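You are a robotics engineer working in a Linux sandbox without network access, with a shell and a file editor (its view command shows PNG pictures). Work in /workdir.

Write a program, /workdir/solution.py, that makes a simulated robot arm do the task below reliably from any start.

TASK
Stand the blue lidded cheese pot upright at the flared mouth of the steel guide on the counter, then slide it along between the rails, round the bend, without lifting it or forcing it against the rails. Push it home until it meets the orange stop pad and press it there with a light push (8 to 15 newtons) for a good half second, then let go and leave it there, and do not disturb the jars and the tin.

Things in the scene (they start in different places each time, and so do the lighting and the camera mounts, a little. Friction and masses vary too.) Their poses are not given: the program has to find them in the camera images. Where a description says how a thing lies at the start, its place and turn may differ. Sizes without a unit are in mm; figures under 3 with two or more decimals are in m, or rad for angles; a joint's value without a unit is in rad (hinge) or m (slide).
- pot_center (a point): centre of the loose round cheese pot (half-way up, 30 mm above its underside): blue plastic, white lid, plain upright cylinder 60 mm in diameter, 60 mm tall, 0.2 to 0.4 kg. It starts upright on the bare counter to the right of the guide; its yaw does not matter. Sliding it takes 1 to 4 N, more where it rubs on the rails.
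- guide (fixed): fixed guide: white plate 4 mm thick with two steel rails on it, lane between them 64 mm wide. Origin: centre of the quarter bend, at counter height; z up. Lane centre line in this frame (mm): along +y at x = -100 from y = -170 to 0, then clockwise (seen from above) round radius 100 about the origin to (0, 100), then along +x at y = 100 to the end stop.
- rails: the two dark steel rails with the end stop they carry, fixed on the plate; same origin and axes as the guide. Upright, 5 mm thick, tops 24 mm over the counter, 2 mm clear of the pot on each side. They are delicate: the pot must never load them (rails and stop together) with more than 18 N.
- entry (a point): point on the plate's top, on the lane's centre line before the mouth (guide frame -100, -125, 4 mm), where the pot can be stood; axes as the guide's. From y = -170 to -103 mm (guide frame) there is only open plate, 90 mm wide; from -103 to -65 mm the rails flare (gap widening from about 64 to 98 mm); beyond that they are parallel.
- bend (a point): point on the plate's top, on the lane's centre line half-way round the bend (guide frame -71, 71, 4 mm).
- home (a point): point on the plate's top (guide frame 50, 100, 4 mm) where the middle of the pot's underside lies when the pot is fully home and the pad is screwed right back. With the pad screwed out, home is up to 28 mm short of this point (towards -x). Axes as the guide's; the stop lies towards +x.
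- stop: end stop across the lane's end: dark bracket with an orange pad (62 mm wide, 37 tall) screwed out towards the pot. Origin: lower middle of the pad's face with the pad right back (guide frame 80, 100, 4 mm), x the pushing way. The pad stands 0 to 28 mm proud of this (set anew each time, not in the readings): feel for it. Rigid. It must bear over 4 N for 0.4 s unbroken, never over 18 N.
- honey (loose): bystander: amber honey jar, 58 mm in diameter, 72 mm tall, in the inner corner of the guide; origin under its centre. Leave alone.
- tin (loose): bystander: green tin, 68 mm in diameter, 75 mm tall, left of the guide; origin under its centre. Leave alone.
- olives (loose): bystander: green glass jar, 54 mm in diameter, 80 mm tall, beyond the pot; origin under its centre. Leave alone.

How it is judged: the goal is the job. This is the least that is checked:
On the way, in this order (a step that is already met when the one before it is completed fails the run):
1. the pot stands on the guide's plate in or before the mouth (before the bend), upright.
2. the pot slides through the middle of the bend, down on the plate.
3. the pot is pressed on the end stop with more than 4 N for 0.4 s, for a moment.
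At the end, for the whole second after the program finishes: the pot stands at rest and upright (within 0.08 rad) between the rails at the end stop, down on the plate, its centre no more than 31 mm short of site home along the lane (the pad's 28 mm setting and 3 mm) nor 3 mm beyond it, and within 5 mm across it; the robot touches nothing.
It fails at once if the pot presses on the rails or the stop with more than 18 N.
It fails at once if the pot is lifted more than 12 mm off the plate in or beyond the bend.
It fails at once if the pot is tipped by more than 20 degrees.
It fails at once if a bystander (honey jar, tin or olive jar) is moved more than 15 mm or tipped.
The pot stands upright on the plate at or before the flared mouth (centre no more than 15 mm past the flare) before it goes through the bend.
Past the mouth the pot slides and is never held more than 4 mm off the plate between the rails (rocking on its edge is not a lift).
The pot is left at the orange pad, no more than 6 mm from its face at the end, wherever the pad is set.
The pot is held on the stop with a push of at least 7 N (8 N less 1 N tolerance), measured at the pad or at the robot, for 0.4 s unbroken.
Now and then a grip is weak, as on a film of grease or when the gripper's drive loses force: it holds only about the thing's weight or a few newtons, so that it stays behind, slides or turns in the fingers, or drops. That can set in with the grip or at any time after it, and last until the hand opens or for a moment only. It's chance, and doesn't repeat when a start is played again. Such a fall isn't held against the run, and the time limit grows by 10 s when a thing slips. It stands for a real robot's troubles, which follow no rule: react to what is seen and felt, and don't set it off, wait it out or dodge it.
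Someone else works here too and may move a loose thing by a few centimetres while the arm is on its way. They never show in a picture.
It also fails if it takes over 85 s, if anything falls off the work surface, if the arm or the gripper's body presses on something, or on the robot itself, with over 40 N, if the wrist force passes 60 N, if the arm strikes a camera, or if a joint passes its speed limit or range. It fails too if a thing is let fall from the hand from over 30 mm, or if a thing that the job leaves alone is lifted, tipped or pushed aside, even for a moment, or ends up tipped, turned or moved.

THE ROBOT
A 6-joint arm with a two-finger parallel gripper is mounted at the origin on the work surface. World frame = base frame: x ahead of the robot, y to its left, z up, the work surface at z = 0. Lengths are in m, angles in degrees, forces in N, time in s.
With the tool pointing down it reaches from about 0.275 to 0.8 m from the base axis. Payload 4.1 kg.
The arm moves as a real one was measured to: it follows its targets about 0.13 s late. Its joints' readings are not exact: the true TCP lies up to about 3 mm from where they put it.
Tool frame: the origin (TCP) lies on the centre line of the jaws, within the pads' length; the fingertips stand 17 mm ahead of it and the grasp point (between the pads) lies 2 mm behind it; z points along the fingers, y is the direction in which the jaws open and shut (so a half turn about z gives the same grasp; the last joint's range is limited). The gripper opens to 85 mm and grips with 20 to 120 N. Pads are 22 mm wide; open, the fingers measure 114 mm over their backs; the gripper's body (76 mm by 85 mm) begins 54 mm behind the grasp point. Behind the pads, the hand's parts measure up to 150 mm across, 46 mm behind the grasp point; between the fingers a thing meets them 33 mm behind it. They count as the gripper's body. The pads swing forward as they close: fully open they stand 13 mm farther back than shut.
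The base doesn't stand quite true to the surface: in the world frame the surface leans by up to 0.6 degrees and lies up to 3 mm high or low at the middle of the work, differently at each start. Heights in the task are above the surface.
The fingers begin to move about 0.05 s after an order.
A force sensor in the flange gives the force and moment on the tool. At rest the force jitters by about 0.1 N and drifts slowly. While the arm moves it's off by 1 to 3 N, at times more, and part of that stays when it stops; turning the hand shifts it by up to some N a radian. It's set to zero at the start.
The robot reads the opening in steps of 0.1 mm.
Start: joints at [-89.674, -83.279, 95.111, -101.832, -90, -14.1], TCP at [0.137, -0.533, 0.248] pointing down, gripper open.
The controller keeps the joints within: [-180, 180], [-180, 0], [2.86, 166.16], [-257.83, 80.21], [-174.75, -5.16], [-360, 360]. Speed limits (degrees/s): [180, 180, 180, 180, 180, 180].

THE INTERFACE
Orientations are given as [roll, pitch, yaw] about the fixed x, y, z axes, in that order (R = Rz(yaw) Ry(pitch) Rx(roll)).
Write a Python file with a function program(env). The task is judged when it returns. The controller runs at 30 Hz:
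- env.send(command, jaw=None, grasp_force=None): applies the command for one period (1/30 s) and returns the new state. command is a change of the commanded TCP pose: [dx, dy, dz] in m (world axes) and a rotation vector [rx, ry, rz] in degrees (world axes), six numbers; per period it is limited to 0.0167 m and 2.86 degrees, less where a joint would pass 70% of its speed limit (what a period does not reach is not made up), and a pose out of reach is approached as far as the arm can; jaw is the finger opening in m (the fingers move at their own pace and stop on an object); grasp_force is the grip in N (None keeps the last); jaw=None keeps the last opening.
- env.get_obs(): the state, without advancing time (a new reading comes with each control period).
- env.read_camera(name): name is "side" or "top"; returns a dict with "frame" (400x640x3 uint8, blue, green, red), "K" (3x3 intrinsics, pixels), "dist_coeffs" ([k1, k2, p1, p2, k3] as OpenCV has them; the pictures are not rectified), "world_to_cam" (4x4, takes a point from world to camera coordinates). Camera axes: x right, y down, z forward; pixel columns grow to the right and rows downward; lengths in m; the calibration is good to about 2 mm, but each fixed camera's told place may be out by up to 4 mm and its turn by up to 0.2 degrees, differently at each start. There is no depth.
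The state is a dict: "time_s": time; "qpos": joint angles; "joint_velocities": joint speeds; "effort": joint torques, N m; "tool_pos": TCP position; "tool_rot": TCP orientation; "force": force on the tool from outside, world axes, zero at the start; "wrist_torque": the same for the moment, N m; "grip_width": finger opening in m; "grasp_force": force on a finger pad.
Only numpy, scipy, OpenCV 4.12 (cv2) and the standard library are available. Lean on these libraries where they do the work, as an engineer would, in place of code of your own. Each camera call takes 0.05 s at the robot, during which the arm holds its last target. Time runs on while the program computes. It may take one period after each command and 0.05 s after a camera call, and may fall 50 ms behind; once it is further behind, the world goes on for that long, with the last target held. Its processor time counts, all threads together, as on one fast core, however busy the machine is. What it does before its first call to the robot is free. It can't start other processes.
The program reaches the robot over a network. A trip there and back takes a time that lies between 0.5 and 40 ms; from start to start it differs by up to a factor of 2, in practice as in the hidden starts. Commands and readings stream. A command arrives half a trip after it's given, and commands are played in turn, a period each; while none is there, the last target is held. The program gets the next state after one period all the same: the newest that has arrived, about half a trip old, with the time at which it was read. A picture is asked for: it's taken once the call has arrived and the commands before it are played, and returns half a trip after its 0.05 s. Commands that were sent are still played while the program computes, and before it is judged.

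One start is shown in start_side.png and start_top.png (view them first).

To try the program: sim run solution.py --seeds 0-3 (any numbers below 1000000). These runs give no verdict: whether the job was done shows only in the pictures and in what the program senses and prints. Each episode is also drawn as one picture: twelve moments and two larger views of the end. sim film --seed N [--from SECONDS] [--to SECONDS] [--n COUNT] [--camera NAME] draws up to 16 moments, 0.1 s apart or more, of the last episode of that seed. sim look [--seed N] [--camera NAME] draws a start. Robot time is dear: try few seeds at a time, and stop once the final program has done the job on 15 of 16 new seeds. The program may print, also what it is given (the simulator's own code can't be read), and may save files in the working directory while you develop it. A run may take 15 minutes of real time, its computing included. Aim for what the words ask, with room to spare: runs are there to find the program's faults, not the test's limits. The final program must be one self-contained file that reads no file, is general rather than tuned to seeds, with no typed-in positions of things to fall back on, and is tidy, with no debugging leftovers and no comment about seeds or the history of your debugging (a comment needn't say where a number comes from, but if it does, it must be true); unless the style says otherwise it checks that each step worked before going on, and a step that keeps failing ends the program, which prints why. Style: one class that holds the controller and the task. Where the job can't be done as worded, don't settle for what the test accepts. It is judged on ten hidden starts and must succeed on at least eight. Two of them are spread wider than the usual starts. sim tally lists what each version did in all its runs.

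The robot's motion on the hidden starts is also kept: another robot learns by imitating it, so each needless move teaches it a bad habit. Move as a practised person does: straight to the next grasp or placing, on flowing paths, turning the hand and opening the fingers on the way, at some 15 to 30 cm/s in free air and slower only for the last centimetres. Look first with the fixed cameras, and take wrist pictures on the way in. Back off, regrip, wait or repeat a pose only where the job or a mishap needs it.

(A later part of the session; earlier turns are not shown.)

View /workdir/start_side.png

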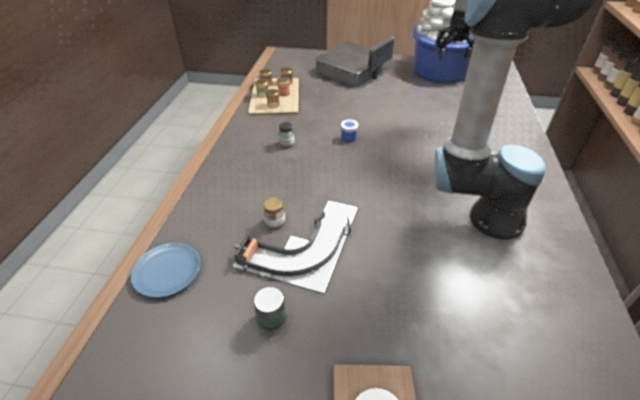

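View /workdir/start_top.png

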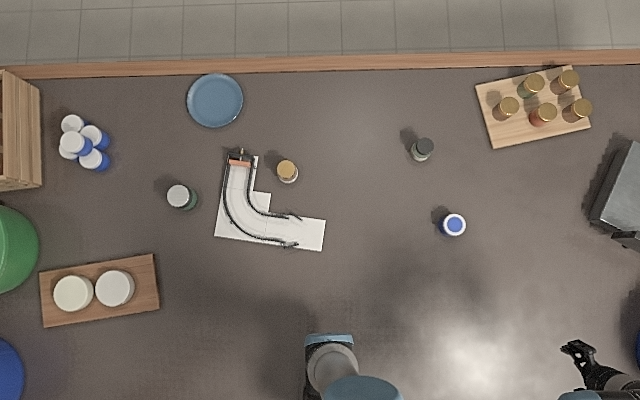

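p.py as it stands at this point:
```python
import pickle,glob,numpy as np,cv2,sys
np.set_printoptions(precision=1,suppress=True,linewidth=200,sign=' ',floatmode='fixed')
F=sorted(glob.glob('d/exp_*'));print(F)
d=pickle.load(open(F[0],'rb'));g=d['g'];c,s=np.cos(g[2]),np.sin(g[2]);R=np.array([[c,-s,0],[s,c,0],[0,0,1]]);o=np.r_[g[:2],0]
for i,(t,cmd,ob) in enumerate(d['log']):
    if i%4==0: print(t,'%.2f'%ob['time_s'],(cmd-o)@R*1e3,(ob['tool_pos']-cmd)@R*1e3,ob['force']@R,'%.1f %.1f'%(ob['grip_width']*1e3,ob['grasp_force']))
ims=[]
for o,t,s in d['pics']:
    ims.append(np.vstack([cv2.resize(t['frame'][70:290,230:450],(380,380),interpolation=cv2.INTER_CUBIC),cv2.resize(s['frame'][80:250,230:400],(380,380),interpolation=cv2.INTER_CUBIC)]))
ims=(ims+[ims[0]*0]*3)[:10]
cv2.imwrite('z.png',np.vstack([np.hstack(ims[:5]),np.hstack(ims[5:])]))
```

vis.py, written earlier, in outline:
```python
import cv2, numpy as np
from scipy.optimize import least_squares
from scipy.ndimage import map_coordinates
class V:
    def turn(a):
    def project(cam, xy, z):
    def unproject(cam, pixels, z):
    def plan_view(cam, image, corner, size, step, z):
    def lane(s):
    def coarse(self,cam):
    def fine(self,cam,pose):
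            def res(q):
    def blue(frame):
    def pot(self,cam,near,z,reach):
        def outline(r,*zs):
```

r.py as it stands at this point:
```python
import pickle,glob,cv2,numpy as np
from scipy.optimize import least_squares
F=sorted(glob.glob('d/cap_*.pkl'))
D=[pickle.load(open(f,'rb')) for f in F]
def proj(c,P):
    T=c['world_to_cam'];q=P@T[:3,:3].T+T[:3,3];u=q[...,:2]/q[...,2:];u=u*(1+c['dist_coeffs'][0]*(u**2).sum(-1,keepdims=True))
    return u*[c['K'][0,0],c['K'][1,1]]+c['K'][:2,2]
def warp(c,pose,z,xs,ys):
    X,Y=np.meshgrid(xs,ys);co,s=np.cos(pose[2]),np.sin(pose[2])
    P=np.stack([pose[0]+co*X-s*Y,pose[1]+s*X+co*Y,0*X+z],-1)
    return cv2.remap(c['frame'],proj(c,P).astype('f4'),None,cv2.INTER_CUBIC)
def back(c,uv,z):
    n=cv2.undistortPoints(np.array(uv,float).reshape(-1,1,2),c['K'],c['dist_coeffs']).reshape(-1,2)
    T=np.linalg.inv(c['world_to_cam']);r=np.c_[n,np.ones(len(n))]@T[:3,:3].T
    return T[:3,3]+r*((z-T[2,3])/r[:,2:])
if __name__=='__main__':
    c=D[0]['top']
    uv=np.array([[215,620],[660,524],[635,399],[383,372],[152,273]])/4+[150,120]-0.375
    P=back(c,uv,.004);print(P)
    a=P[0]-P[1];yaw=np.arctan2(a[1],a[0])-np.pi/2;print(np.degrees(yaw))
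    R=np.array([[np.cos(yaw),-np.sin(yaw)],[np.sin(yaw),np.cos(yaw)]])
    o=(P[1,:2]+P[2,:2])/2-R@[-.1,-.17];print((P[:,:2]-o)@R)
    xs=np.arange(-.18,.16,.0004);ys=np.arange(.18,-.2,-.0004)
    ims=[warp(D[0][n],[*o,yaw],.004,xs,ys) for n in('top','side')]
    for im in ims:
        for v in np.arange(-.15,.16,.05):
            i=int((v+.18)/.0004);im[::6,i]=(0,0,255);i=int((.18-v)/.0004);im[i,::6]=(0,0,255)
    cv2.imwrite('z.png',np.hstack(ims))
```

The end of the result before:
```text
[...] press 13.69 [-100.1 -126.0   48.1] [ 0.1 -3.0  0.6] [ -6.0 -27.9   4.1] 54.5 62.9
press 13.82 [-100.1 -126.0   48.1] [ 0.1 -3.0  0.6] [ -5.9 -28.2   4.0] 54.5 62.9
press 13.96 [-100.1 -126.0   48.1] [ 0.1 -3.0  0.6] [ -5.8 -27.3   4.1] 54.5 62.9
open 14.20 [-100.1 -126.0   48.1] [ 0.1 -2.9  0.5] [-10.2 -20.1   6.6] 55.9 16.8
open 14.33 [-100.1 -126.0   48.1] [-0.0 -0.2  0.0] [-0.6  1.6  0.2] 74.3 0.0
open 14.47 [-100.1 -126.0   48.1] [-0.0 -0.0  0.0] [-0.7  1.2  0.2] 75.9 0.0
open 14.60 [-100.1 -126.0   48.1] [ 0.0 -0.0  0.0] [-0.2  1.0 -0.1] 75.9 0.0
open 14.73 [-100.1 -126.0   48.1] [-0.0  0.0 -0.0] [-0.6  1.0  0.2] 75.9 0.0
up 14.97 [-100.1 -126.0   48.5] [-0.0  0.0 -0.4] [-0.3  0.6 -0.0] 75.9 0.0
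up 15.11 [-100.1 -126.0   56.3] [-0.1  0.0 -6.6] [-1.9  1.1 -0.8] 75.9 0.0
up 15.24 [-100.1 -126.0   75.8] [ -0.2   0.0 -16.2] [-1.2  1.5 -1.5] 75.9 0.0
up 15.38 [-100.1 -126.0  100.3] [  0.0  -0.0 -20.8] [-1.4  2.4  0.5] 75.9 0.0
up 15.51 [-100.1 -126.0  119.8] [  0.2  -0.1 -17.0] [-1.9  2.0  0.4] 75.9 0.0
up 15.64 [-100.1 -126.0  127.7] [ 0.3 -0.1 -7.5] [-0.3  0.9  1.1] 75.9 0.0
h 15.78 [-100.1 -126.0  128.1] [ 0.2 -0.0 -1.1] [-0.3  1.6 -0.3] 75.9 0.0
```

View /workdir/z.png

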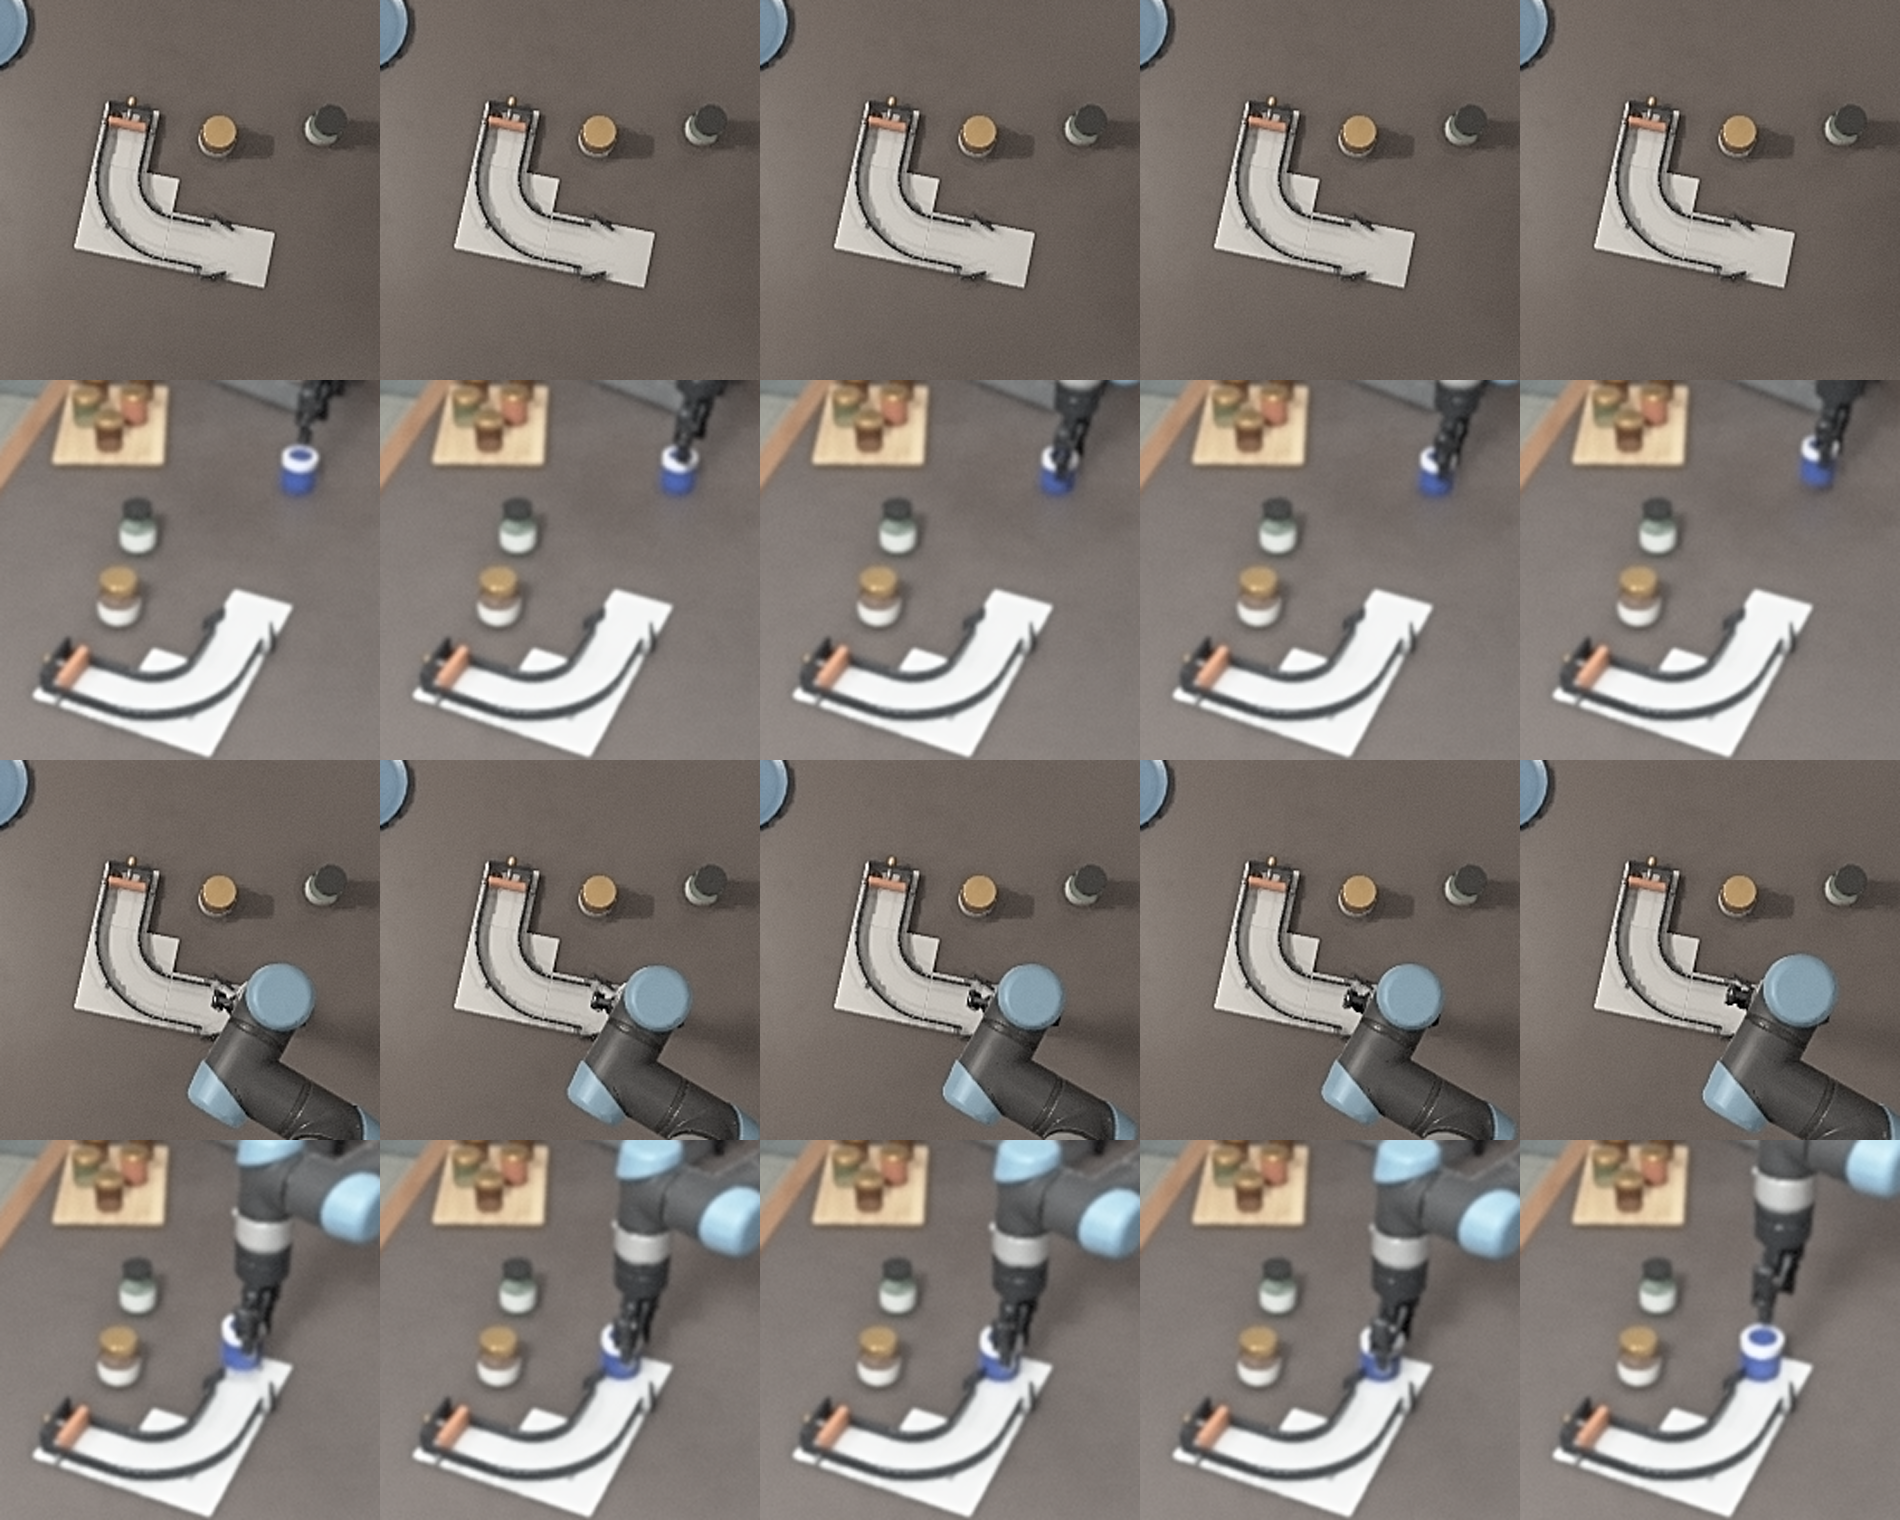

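```bash
cd /workdir; sed -i 's/F\[0\]/F[int(sys.argv[1])]/; s/i%4==0/i%4==0 and i>125/' p.py; python3 p.py 1 | awk 'NR<60 || NR%3==0'
```

View /workdir/z.png

```text
['d/exp_1799216740165605759.pkl', 'd/exp_1799216749366036800.pkl']
close 4.75 [ -57.5 -512.2   41.0] [ 0.0 -0.0  0.0] [ 1.9  5.9  0.1] 81.0 0.0
close 4.88 [ -57.5 -512.2   41.0] [ 0.0 -0.0  0.0] [ 1.6  5.7 -0.2] 62.8 0.1
close 5.02 [ -57.5 -512.2   41.0] [ 0.2 -0.3  0.5] [ 2.0  4.9  4.4] 58.6 65.6
close 5.15 [ -57.5 -512.2   41.0] [ 0.2 -0.3  0.5] [ 2.0  4.8  4.7] 58.6 65.6
close 5.28 [ -57.5 -512.2   41.0] [ 0.2 -0.3  0.5] [ 2.0  5.1  4.2] 58.6 65.6
close 5.42 [ -57.5 -512.2   41.0] [ 0.2 -0.3  0.5] [ 2.3  4.9  4.4] 58.6 65.6
lift 5.67 [ -57.5 -512.2   41.3] [ 0.2 -0.3  0.2] [ 1.7  4.8  4.5] 58.6 65.6
lift 5.80 [ -57.5 -512.2   46.2] [-0.1  0.1 -4.4] [ 2.1  5.1 -3.2] 58.6 64.9
lift 5.93 [ -57.5 -512.2   56.1] [-0.2  0.2 -9.0] [ 2.3  5.7 -3.5] 58.6 64.9
lift 6.07 [ -57.5 -512.2   64.1] [-0.1  0.1 -7.7] [ 3.1  4.8 -2.0] 58.6 64.9
lift 6.20 [ -57.5 -512.2   66.0] [-0.0  0.0 -2.5] [ 1.5  6.5 -2.1] 58.6 64.9
h 6.33 [ -57.5 -512.2   66.0] [-0.1  0.1 -0.5] [ 1.5  6.5 -3.3] 58.6 64.9
h 6.47 [ -57.5 -512.2   66.0] [-0.1  0.1 -0.3] [ 1.8  6.0 -3.4] 58.6 64.9
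h 6.60 [ -57.5 -512.2   66.0] [-0.1  0.1 -0.3] [ 2.1  5.9 -3.2] 58.6 64.9
carry 6.85 [ -57.5 -512.2   66.0] [-0.1  0.1 -0.3] [ 1.9  5.8 -3.0] 58.6 64.9
carry 6.98 [ -57.7 -510.3   66.0] [ 0.1 -1.6 -0.3] [ 2.2  5.4 -3.2] 58.6 64.9
carry 7.12 [ -58.6 -502.2   66.0] [ 0.6 -6.9 -0.3] [ 1.4  5.7 -2.1] 58.6 64.9
carry 7.25 [ -60.5 -485.2   66.0] [  1.6 -14.9  -0.3] [ 1.6  4.2 -3.1] 58.6 64.9
carry 7.38 [ -63.5 -458.8   66.0] [  2.6 -23.7  -0.3] [ 1.0  3.8 -2.6] 58.6 64.9
carry 7.52 [ -67.5 -423.5   66.0] [  3.6 -31.9  -0.2] [ 1.6  4.2 -1.6] 58.6 64.9
carry 7.65 [ -72.2 -381.5   66.0] [  4.5 -38.3  -0.1] [ 1.0  3.0 -2.4] 58.6 64.9
carry 7.78 [ -77.4 -335.4   66.0] [  5.1 -42.3  -0.1] [ 1.2  2.5 -1.1] 58.6 64.9
carry 7.92 [ -82.7 -288.5   66.0] [  5.4 -43.3  -0.0] [ 0.4  4.0 -1.1] 58.6 64.9
carry 8.05 [ -87.7 -244.0   66.0] [  5.2 -41.3  -0.0] [ 1.0  7.7 -4.4] 58.6 64.9
carry 8.18 [ -92.1 -205.1   66.0] [  4.6 -36.5  -0.0] [ 2.1  5.3 -3.4] 58.6 64.9
carry 8.32 [ -95.6 -174.0   66.0] [  3.7 -29.4  -0.1] [ 1.1  5.5 -2.5] 58.6 64.9
carry 8.45 [ -98.0 -152.3   66.0] [  2.5 -21.0  -0.1] [ 3.6  5.8 -3.1] 58.6 64.9
carry 8.58 [ -99.4 -140.0   66.0] [  1.4 -12.3  -0.1] [ 2.5  6.7 -3.2] 58.6 64.9
carry 8.72 [-100.0 -135.4   66.0] [ 0.5 -5.0 -0.1] [ 1.9  5.9 -3.2] 58.6 64.9
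h 8.85 [-100.0 -135.0   66.0] [-0.0 -0.9 -0.1] [ 2.3  5.2 -2.1] 58.6 64.9
h 8.98 [-100.0 -135.0   66.0] [-0.1 -0.0 -0.2] [ 1.9  5.4 -2.6] 58.6 64.9
h 9.12 [-100.0 -135.0   66.0] [-0.1  0.1 -0.2] [ 2.1  4.8 -2.5] 58.6 64.9
lower 9.37 [-100.0 -135.0   65.3] [-0.1  0.1  0.5] [ 2.3  4.7 -2.3] 58.6 64.9
lower 9.50 [-100.0 -135.0   60.7] [-0.1  0.0  3.8] [ 2.4  4.9 -2.2] 58.6 64.9
lower 9.63 [-100.0 -135.0   55.5] [-0.1  0.0  4.6] [ 1.8  5.3 -2.1] 58.6 64.9
lower 9.77 [-100.0 -135.0   54.0] [-0.2  0.1  1.6] [ 1.9  5.4 -1.4] 58.6 64.9
h 9.90 [-100.0 -135.0   54.0] [-0.2  0.1  0.0] [ 1.4  5.3 -2.5] 58.6 64.9
h 10.03 [-100.0 -135.0   54.0] [-0.2  0.1 -0.1] [ 1.6  5.3 -2.5] 58.6 64.9
touch 10.17 [-100.0 -135.0   53.8] [-0.1  0.1  0.0] [ 1.6  5.3 -2.0] 58.6 64.9
touch 10.30 [-100.0 -135.0   53.4] [-0.1  0.1  0.2] [ 1.9  5.0 -2.6] 58.6 64.9
touch 10.43 [-100.0 -135.0   53.0] [-0.1  0.1  0.2] [ 2.1  5.2 -1.7] 58.6 64.9
touch 10.57 [-100.0 -135.0   52.6] [-0.1  0.1  0.2] [ 2.2  5.6 -2.5] 58.6 64.9
touch 10.70 [-100.0 -135.0   52.2] [-0.2  0.1  0.2] [ 2.4  5.3 -2.1] 58.6 64.9
touch 10.83 [-100.0 -135.0   51.8] [-0.1  0.1  0.2] [ 2.7  5.2 -2.4] 58.6 64.9
touch 10.97 [-100.0 -135.0   51.4] [-0.2  0.1  0.2] [ 2.7  5.5 -2.1] 58.6 64.9
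touch 11.10 [-100.0 -135.0   51.0] [-0.2  0.1  0.2] [ 2.7  5.5 -2.2] 58.6 64.9
touch 11.23 [-100.0 -135.0   50.6] [-0.1  0.1  0.2] [ 2.3  5.0 -2.2] 58.6 64.9
touch 11.37 [-100.0 -135.0   50.2] [-0.2  0.1  0.2] [ 2.9  5.1 -2.2] 58.6 64.9
touch 11.50 [-100.0 -135.0   49.8] [-0.1  0.1  0.2] [ 2.7  4.9 -2.3] 58.6 64.9
touch 11.63 [-100.0 -135.0   49.4] [-0.1  0.1  0.2] [ 2.5  5.1 -2.2] 58.6 64.9
touch 11.77 [-100.0 -135.0   49.0] [-0.1  0.1  0.2] [ 2.7  5.0 -2.5] 58.6 64.9
touch 11.90 [-100.0 -135.0   48.6] [-0.2  0.1  0.2] [ 2.3  5.1 -2.3] 58.6 64.9
touch 12.03 [-100.0 -135.0   48.2] [-0.1  0.1  0.2] [ 2.8  4.3 -2.2] 58.6 64.9
touch 12.17 [-100.0 -135.0   47.8] [-0.2  0.1  0.2] [ 2.3  4.7 -2.5] 58.6 64.9
touch 12.30 [-100.0 -135.0   47.4] [-0.1  0.1  0.2] [ 2.4  5.4 -1.6] 58.6 64.9
touch 12.43 [-100.0 -135.0   47.0] [-0.1  0.1  0.2] [ 1.9  4.5 -1.6] 58.6 64.9
touch 12.57 [-100.0 -135.0   46.6] [-0.2  0.1  0.2] [ 2.3  5.2 -1.2] 58.6 64.9
touch 12.70 [-100.0 -135.0   46.2] [-0.2  0.1  0.2] [ 1.9  5.7 -0.8] 58.6 64.9
touch 12.83 [-100.0 -135.0   45.8] [-0.1  0.1  0.2] [ 2.0  5.4 -1.7] 58.6 64.9
h 13.23 [-100.0 -135.0   45.5] [ 0.2 -0.1  0.4] [-1.0  6.2 10.5] 58.6 66.1
slide 13.75 [-100.1 -129.0   46.0] [ 0.1 -3.6 -0.0] [ 2.9  4.5 -0.2] 58.6 65.2
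slide 14.15 [-100.1 -117.0   45.8] [ 0.2 -3.9  0.1] [ 3.1  3.4  2.3] 58.6 65.3
slide 14.55 [-100.0 -105.0   45.8] [ 0.1 -3.9  0.2] [ 2.2  4.3  1.6] 58.6 65.3
slide 14.95 [-100.0  -93.0   45.9] [ 0.1 -3.9  0.1] [ 1.7  3.6  1.3] 58.6 65.3
slide 15.35 [-100.0  -81.0   45.8] [ 0.1 -3.9  0.2] [ 2.9  2.9  2.6] 58.6 65.3
slide 15.75 [-100.0  -69.0   45.8] [ 0.1 -3.9  0.2] [ 1.9  4.8  1.3] 58.6 65.3
slide 16.15 [-100.0  -57.0   45.9] [ 0.1 -3.9  0.1] [ 2.3  3.6  1.1] 58.6 65.3
slide 16.55 [-100.0  -45.0   45.9] [ 0.1 -3.9  0.1] [ 1.9  4.1  1.7] 58.6 65.3
slide 16.95 [-100.0  -33.0   45.9] [ 0.1 -3.8  0.1] [ 1.6  3.7  2.2] 58.6 65.3
slide 17.35 [-100.0  -21.0   45.9] [ 0.1 -3.9  0.1] [ 2.7  3.3  0.4] 58.6 65.3
slide 17.75 [-100.0   -9.0   46.0] [ 0.1 -3.8  0.1] [ 2.6  4.3  2.4] 58.6 65.3
slide 18.15 [-99.9   3.0  46.0] [ 0.1 -3.8  0.1] [ 2.7  3.4  2.0] 58.6 65.3
slide 18.55 [-98.9  14.9  46.0] [-0.4 -3.8  0.1] [ 1.9  3.9  1.8] 58.6 65.3
slide 19.07 [-96.4  26.7  46.1] [-0.8 -3.7  0.1] [ 1.4  3.2  0.9] 58.6 65.4
slide 19.47 [-92.5  38.0  46.0] [-1.3 -3.6  0.1] [ 1.2  3.0  2.1] 58.6 65.3
slide 19.87 [-87.2  48.8  46.0] [-1.7 -3.4  0.1] [ 1.9  3.3  1.1] 58.6 65.3
slide 20.27 [-80.8  58.9  46.0] [-2.1 -3.1  0.1] [ 2.3  4.2  0.8] 58.6 65.3
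slide 20.67 [-73.1  68.1  46.0] [-2.4 -2.9  0.0] [ 1.2  3.6  1.9] 58.6 65.3
slide 21.07 [-64.4  76.4  45.9] [-2.8 -2.5  0.1] [ 0.8  3.6  2.5] 58.6 65.3
slide 21.47 [-54.8  83.6  45.9] [-3.1 -2.2  0.0] [ 0.6  4.4  1.7] 58.6 65.3
slide 21.87 [-44.4  89.5  45.9] [-3.3 -1.8  0.0] [ 0.4  4.2  1.6] 58.6 65.3
slide 22.27 [-33.4  94.2  45.8] [-3.5 -1.3  0.1] [ 1.8  4.3  1.7] 58.6 65.3
slide 22.67 [-21.9  97.5  45.8] [-3.6 -0.9  0.0] [ 0.9  4.5  1.2] 58.6 65.3
slide 23.07 [-10.1  99.4  45.7] [-3.7 -0.5  0.0] [ 1.1  6.3  1.1] 58.6 65.3
slide 23.47 [  1.9  99.9  45.6] [-3.8 -0.0  0.1] [ 1.1  5.4  1.6] 58.6 65.3
slide 23.87 [ 13.1  99.9  45.5] [-2.9  0.0  0.1] [ 0.4  5.6  1.5] 58.6 65.3
slide 24.27 [ 15.5  99.9  45.5] [-0.8  0.0  0.1] [ 0.2  5.4  2.2] 58.6 65.3
slide 24.67 [ 17.9  99.9  45.5] [-0.7  0.0  0.1] [ 0.9  5.7  1.9] 58.6 65.3
slide 25.07 [ 20.3  99.9  45.5] [-0.8  0.0  0.1] [ 1.0  5.0  1.6] 58.6 65.3
slide 25.47 [ 22.7  99.9  45.5] [-0.8  0.0  0.1] [ 0.7  5.5  1.3] 58.6 65.3
slide 25.87 [ 25.1  99.9  45.4] [-0.8  0.0  0.1] [ 1.0  6.2  1.4] 58.6 65.3
slide 26.27 [ 27.5  99.9  45.4] [-0.8  0.0  0.1] [ 1.0  5.1  1.6] 58.6 65.3
slide 26.67 [ 29.9  99.9  45.4] [-0.7  0.0  0.1] [ 0.6  4.9  2.6] 58.6 65.3
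slide 27.07 [ 32.3  99.9  45.4] [-0.8  0.0  0.1] [ 0.9  5.2  1.5] 58.6 65.3
slide 27.47 [ 34.7  99.9  45.3] [-0.7  0.0  0.1] [ 0.2  5.2  1.4] 58.6 65.3
slide 27.87 [ 37.1  99.9  45.4] [-0.8  0.0  0.1] [ 0.6  5.9  1.3] 58.6 65.3
slide 28.27 [ 39.5  99.9  45.3] [-0.8  0.0  0.1] [ 1.2  5.0  1.5] 58.6 65.3
press 28.67 [ 40.9  99.9  45.5] [-0.8  0.1  0.0] [-13.5   3.0  11.1] 58.6 66.2
press 29.07 [ 40.9  99.9  45.5] [-0.8  0.1  0.0] [-13.4   3.3  11.2] 58.6 66.2
press 29.47 [ 40.9  99.9  45.5] [-0.8  0.1  0.0] [-13.5   3.1  11.1] 58.6 66.2
open 29.98 [ 40.9  99.9  45.5] [-0.0 -0.0  0.0] [ 1.2  4.9 -0.6] 75.9 0.0
up 30.49 [ 40.9  99.9  46.8] [-0.0  0.0 -1.2] [ 1.6  4.9 -1.3] 75.9 0.0
up 30.89 [  40.9   99.9  103.5] [  0.0  -0.0 -22.2] [ 1.9  5.6  0.8] 75.9 0.0
h 31.29 [  40.9   99.9  125.5] [ 0.1  0.0 -0.7] [ 2.3  4.8  0.2] 75.9 0.0
```

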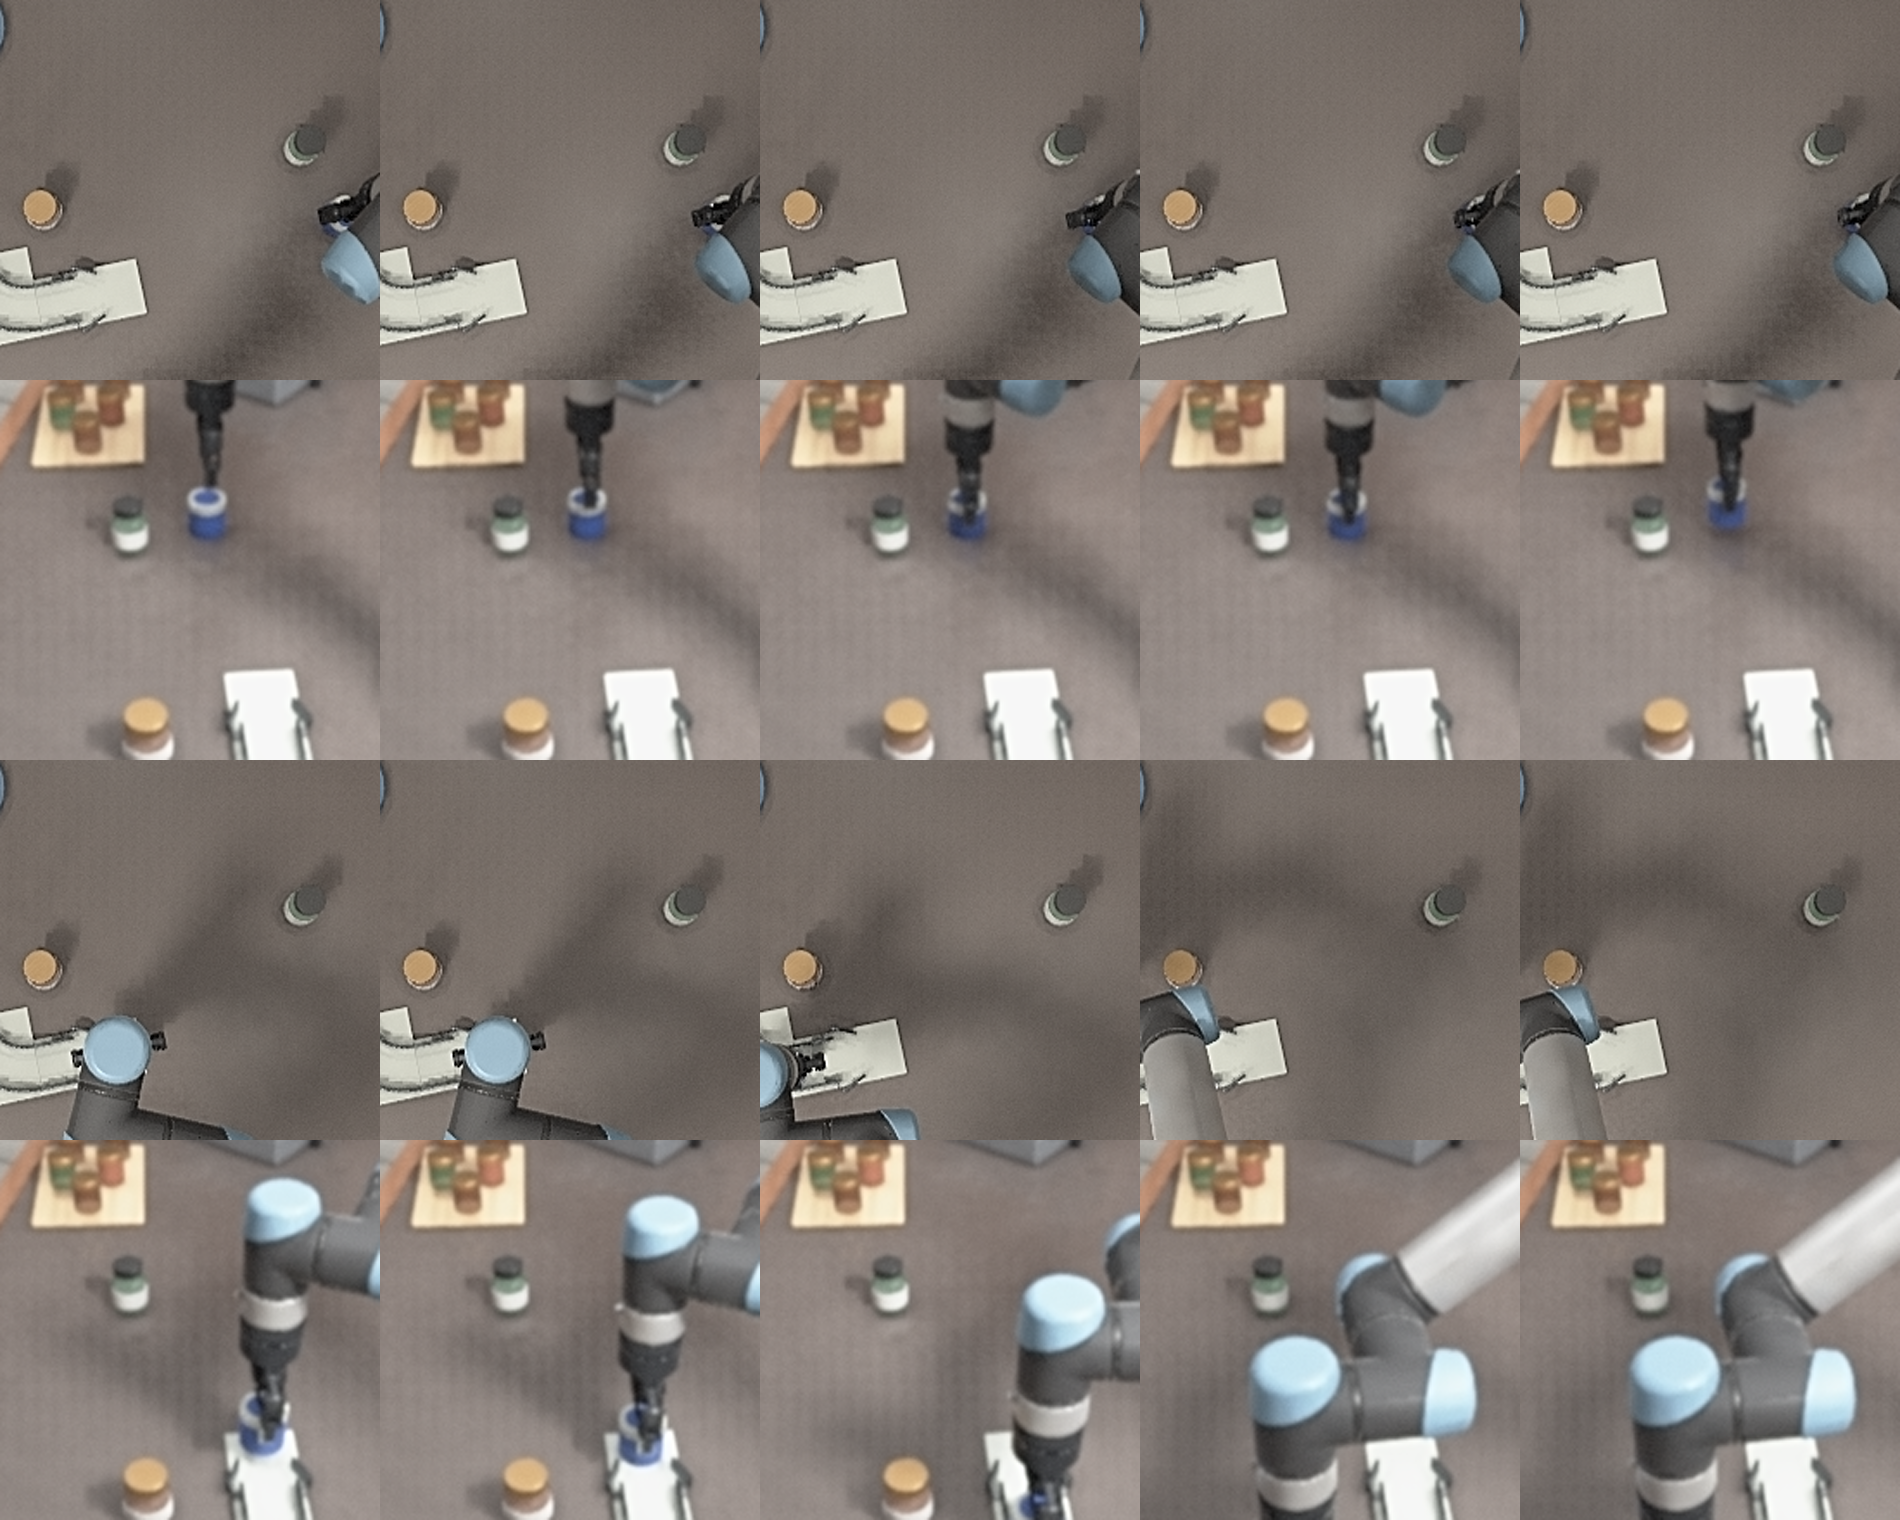

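```bash
cd /workdir; cat > q.py <<'E'
import pickle,glob,numpy as np,cv2
from scipy.optimize import nnls
from vis import V
from r import D
np.set_printoptions(precision=2,suppress=True,linewidth=200)
for f in sorted(glob.glob('d/exp_*')):
    d=pickle.load(open(f,'rb'));L=d['log'];c=np.array([l[1] for l in L]);p=np.array([l[2]['tool_pos'] for l in L])
    idx=[i for i in range(12,len(L)) if L[i][0] in('app','carry','down')]
    dc=np.diff(c,axis=0,prepend=c[:1]);dp=np.diff(p,axis=0,prepend=p[:1])
    A=np.vstack([np.array([dc[i-k] for k in range(12)]).T for i in idx]);print(nnls(A,np.hstack([dp[i] for i in idx]))[0])
for l in [l for l in L if l[0]=='slide'][-10:]+[l for l in L if l[0]=='press'][:8]:
    R=V.turn(d['g'][2]);print(l[0],(l[1][:2]-d['g'][:2])@R*1e3,(l[2]['tool_pos'][:2]-d['g'][:2])@R*1e3,l[2]['force'][:2]@R,l[2]['force'][2])
v=V();ims=[]
for d in D:
    g=v.fine(d['top'],v.coarse(d['top'])[1])[0];pot=v.lid(d['top'],0)[0][:2]
    corner=np.array([.25,-.65]);st=.004;maps=[]
    for n in('top','side'):
        f=d[n]['frame'].astype('f4');gr=(f[...,1]-np.maximum(f[...,0],f[...,2]))/(f[...,1]+30)
        w=v.plan_view(d[n],np.maximum(gr,-.02),corner,(.6,.75),st,.055);maps.append(np.maximum(cv2.GaussianBlur(w,(0,0),3)-cv2.GaussianBlur(w,(0,0),9),0))
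    m=np.sqrt(maps[0]*maps[1]);_,s,_,at=cv2.minMaxLoc(m);o=corner+np.array(at)*st;m2=m.copy();cv2.circle(m2,at,15,0,-1)
    R=v.turn(g[2]);f=d['top']['frame'].astype('f4')
    am=(np.minimum(f[...,1],f[...,2])-f[...,0])/(f[...,2]+30);cn=g[:2]+R@[.06,-.05]-.1
    w=cv2.GaussianBlur(v.plan_view(d['top'],am,cn,(.2,.2),st,.072),(0,0),4);_,s2,_,at=cv2.minMaxLoc(w);h=cn+np.array(at)*st
    orange=(f[...,2]-f[...,1])/(f[...,2]+30);xs=np.arange(.03,.11,.0005)
    P=np.stack(np.meshgrid(xs,np.linspace(.08,.12,15)),-1)@R.T+g[:2];out=[]
    from scipy.ndimage import map_coordinates
    for z in(.004,.041):
        pr=map_coordinates(orange,v.project(d['top'],P,z).T[::-1],order=1).reshape(15,-1).mean(0);on=xs[pr>(pr.max()+np.median(pr))/2];out+=[on[0]*1e3,on[-1]*1e3]
    print(o,'%.3f %.3f'%(s,m2.max()),'dist',(o-pot)*1e3,'honey %.2f'%s2,(h-g[:2])@R*1e3,'pad',np.array(out),out[3]-out[0],'%.2f'%pr.max())
    im=d['top']['frame'].copy()
    for p,z in((o,.08),(h,.072)):cv2.circle(im,tuple(v.project(d['top'],p,z)[0].astype(int)),2,(0,0,255),-1)
    ims.append(im[70:270,200:520])
cv2.imwrite('z.png',np.vstack([np.hstack(ims[i*4:i*4+4]) for i in range(4)]))
E
python3 q.py
```

View /workdir/z.png

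```text
[0.03 0.03 0.33 0.13 0.36 0.   0.   0.1  0.01 0.   0.01 0.01]
[0.02 0.   0.3  0.14 0.39 0.   0.   0.13 0.   0.   0.01 0.01]
slide [39.12 99.94] [38.37 99.97] [1.48 5.73] 1.1894407249619259
slide [39.32 99.94] [38.57 99.97] [1.64 5.06] 0.8946558906657779
slide [39.52 99.94] [38.76 99.97] [1.17 5.03] 1.4699425742279624
slide [39.72 99.94] [38.97 99.97] [1.55 5.19] 1.2287176142853748
slide [39.92 99.94] [39.16 99.97] [1.56 4.5 ] 1.2367594650404257
slide [40.12 99.94] [39.36 99.97] [1.43 4.54] 1.495338236582103
slide [40.32 99.94] [39.57 99.97] [1.44 4.65] 1.5001312899307924
slide [40.52 99.94] [39.72 99.97] [-3.69  4.12] 5.165084169289101
slide [40.72 99.94] [39.79 99.97] [-5.62  3.91] 7.955574658067941
slide [40.92 99.94] [39.86 99.98] [-8.04  3.68] 9.702413091470113
press [40.92 99.94] [39.93 99.98] [-10.37   3.45] 10.636952428877416
press [40.92 99.94] [39.99 99.99] [-11.95   2.94] 10.744902533372672
press [40.92 99.94] [ 40.03 100.  ] [-12.51   2.88] 11.487337904065464
press [40.92 99.94] [ 40.05 100.  ] [-13.04   3.24] 11.303450156213566
press [40.92 99.94] [ 40.07 100.  ] [-13.5    2.99] 11.055480096508031
press [40.92 99.94] [ 40.07 100.  ] [-13.35   2.83] 11.028668581844537
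press [40.92 99.94] [ 40.08 100.  ] [-13.65   3.12] 11.171686307284874
press [40.92 99.94] [ 40.08 100.01] [-13.24   2.91] 11.389584556968273
[ 0.65 -0.23] 0.038 0.017 dist [103.13  80.74] honey 0.16 [ 50.09 -39.53] pad [72.5 91.5 67.5 85. ] 12.5 0.25
[ 0.68 -0.24] 0.037 0.008 dist [163.57 -10.56] honey 0.17 [ 86.21 -39.36] pad [59.  78.5 53.  71.5] 12.500000000000021 0.22
[ 0.65 -0.21] 0.020 0.005 dist [271.74 146.72] honey 0.17 [ 87.83 -46.94] pad [ 80.5 100.   75.5  92.5] 12.000000000000014 0.27
[ 0.69 -0.22] 0.024 0.006 dist [167.39 144.97] honey 0.17 [ 51.84 -53.66] pad [ 80.  101.   72.5  92. ] 12.000000000000014 0.31
[ 0.65 -0.24] 0.039 0.011 dist [155.21  89.11] honey 0.17 [ 73.13 -34.91] pad [63.5 84.  57.5 76.5] 13.000000000000014 0.24
[ 0.67 -0.22] 0.023 0.002 dist [234.12 254.82] honey 0.17 [ 75.67 -46.75] pad [65.5 86.  57.5 77. ] 11.500000000000014 0.22
[ 0.64 -0.25] 0.027 0.004 dist [108.55  51.4 ] honey 0.17 [ 65.05 -57.38] pad [73.5 95.  66.  86. ] 12.5 0.29
[ 0.63 -0.22] 0.032 0.001 dist [105.67 213.44] honey 0.17 [ 52.96 -66.45] pad [54.  72.5 49.  66. ] 12.000000000000007 0.21
[ 0.66 -0.36] 0.026 0.003 dist [ 17.24 -92.09] honey 0.17 [ 67.92 -51.1 ] pad [61.  81.5 53.5 72.5] 11.500000000000014 0.23
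[ 0.62 -0.25] 0.023 0.003 dist [200.38 135.19] honey 0.17 [ 66.77 -59.06] pad [56.5 78.  49.5 70. ] 13.500000000000007 0.23
[ 0.64 -0.29] 0.023 0.004 dist [214.67  94.41] honey 0.17 [ 86.18 -37.24] pad [67.  88.  61.  80.5] 13.500000000000014 0.24
[ 0.71 -0.29] 0.035 0.005 dist [121.16  10.41] honey 0.16 [ 83.56 -70.52] pad [71.5 91.5 65.5 84.5] 13.0 0.24
[ 0.61 -0.25] 0.026 0.006 dist [124.59 245.34] honey 0.17 [ 73.53 -54.99] pad [77.  96.5 71.  89.5] 12.500000000000014 0.25
[ 0.65 -0.23] 0.028 0.004 dist [89.38 63.  ] honey 0.17 [ 89.23 -58.58] pad [ 81.  101.5  74.   92.5] 11.500000000000014 0.27
[ 0.67 -0.17] 0.023 0.003 dist [276.3  238.06] honey 0.17 [ 70.05 -39.65] pad [61.  81.  57.5 76.5] 15.500000000000014 0.27
[ 0.64 -0.25] 0.021 0.004 dist [ 96.78 118.25] honey 0.16 [ 86.39 -39.83] pad [64.  84.  58.5 77.5] 13.500000000000014 0.22
```

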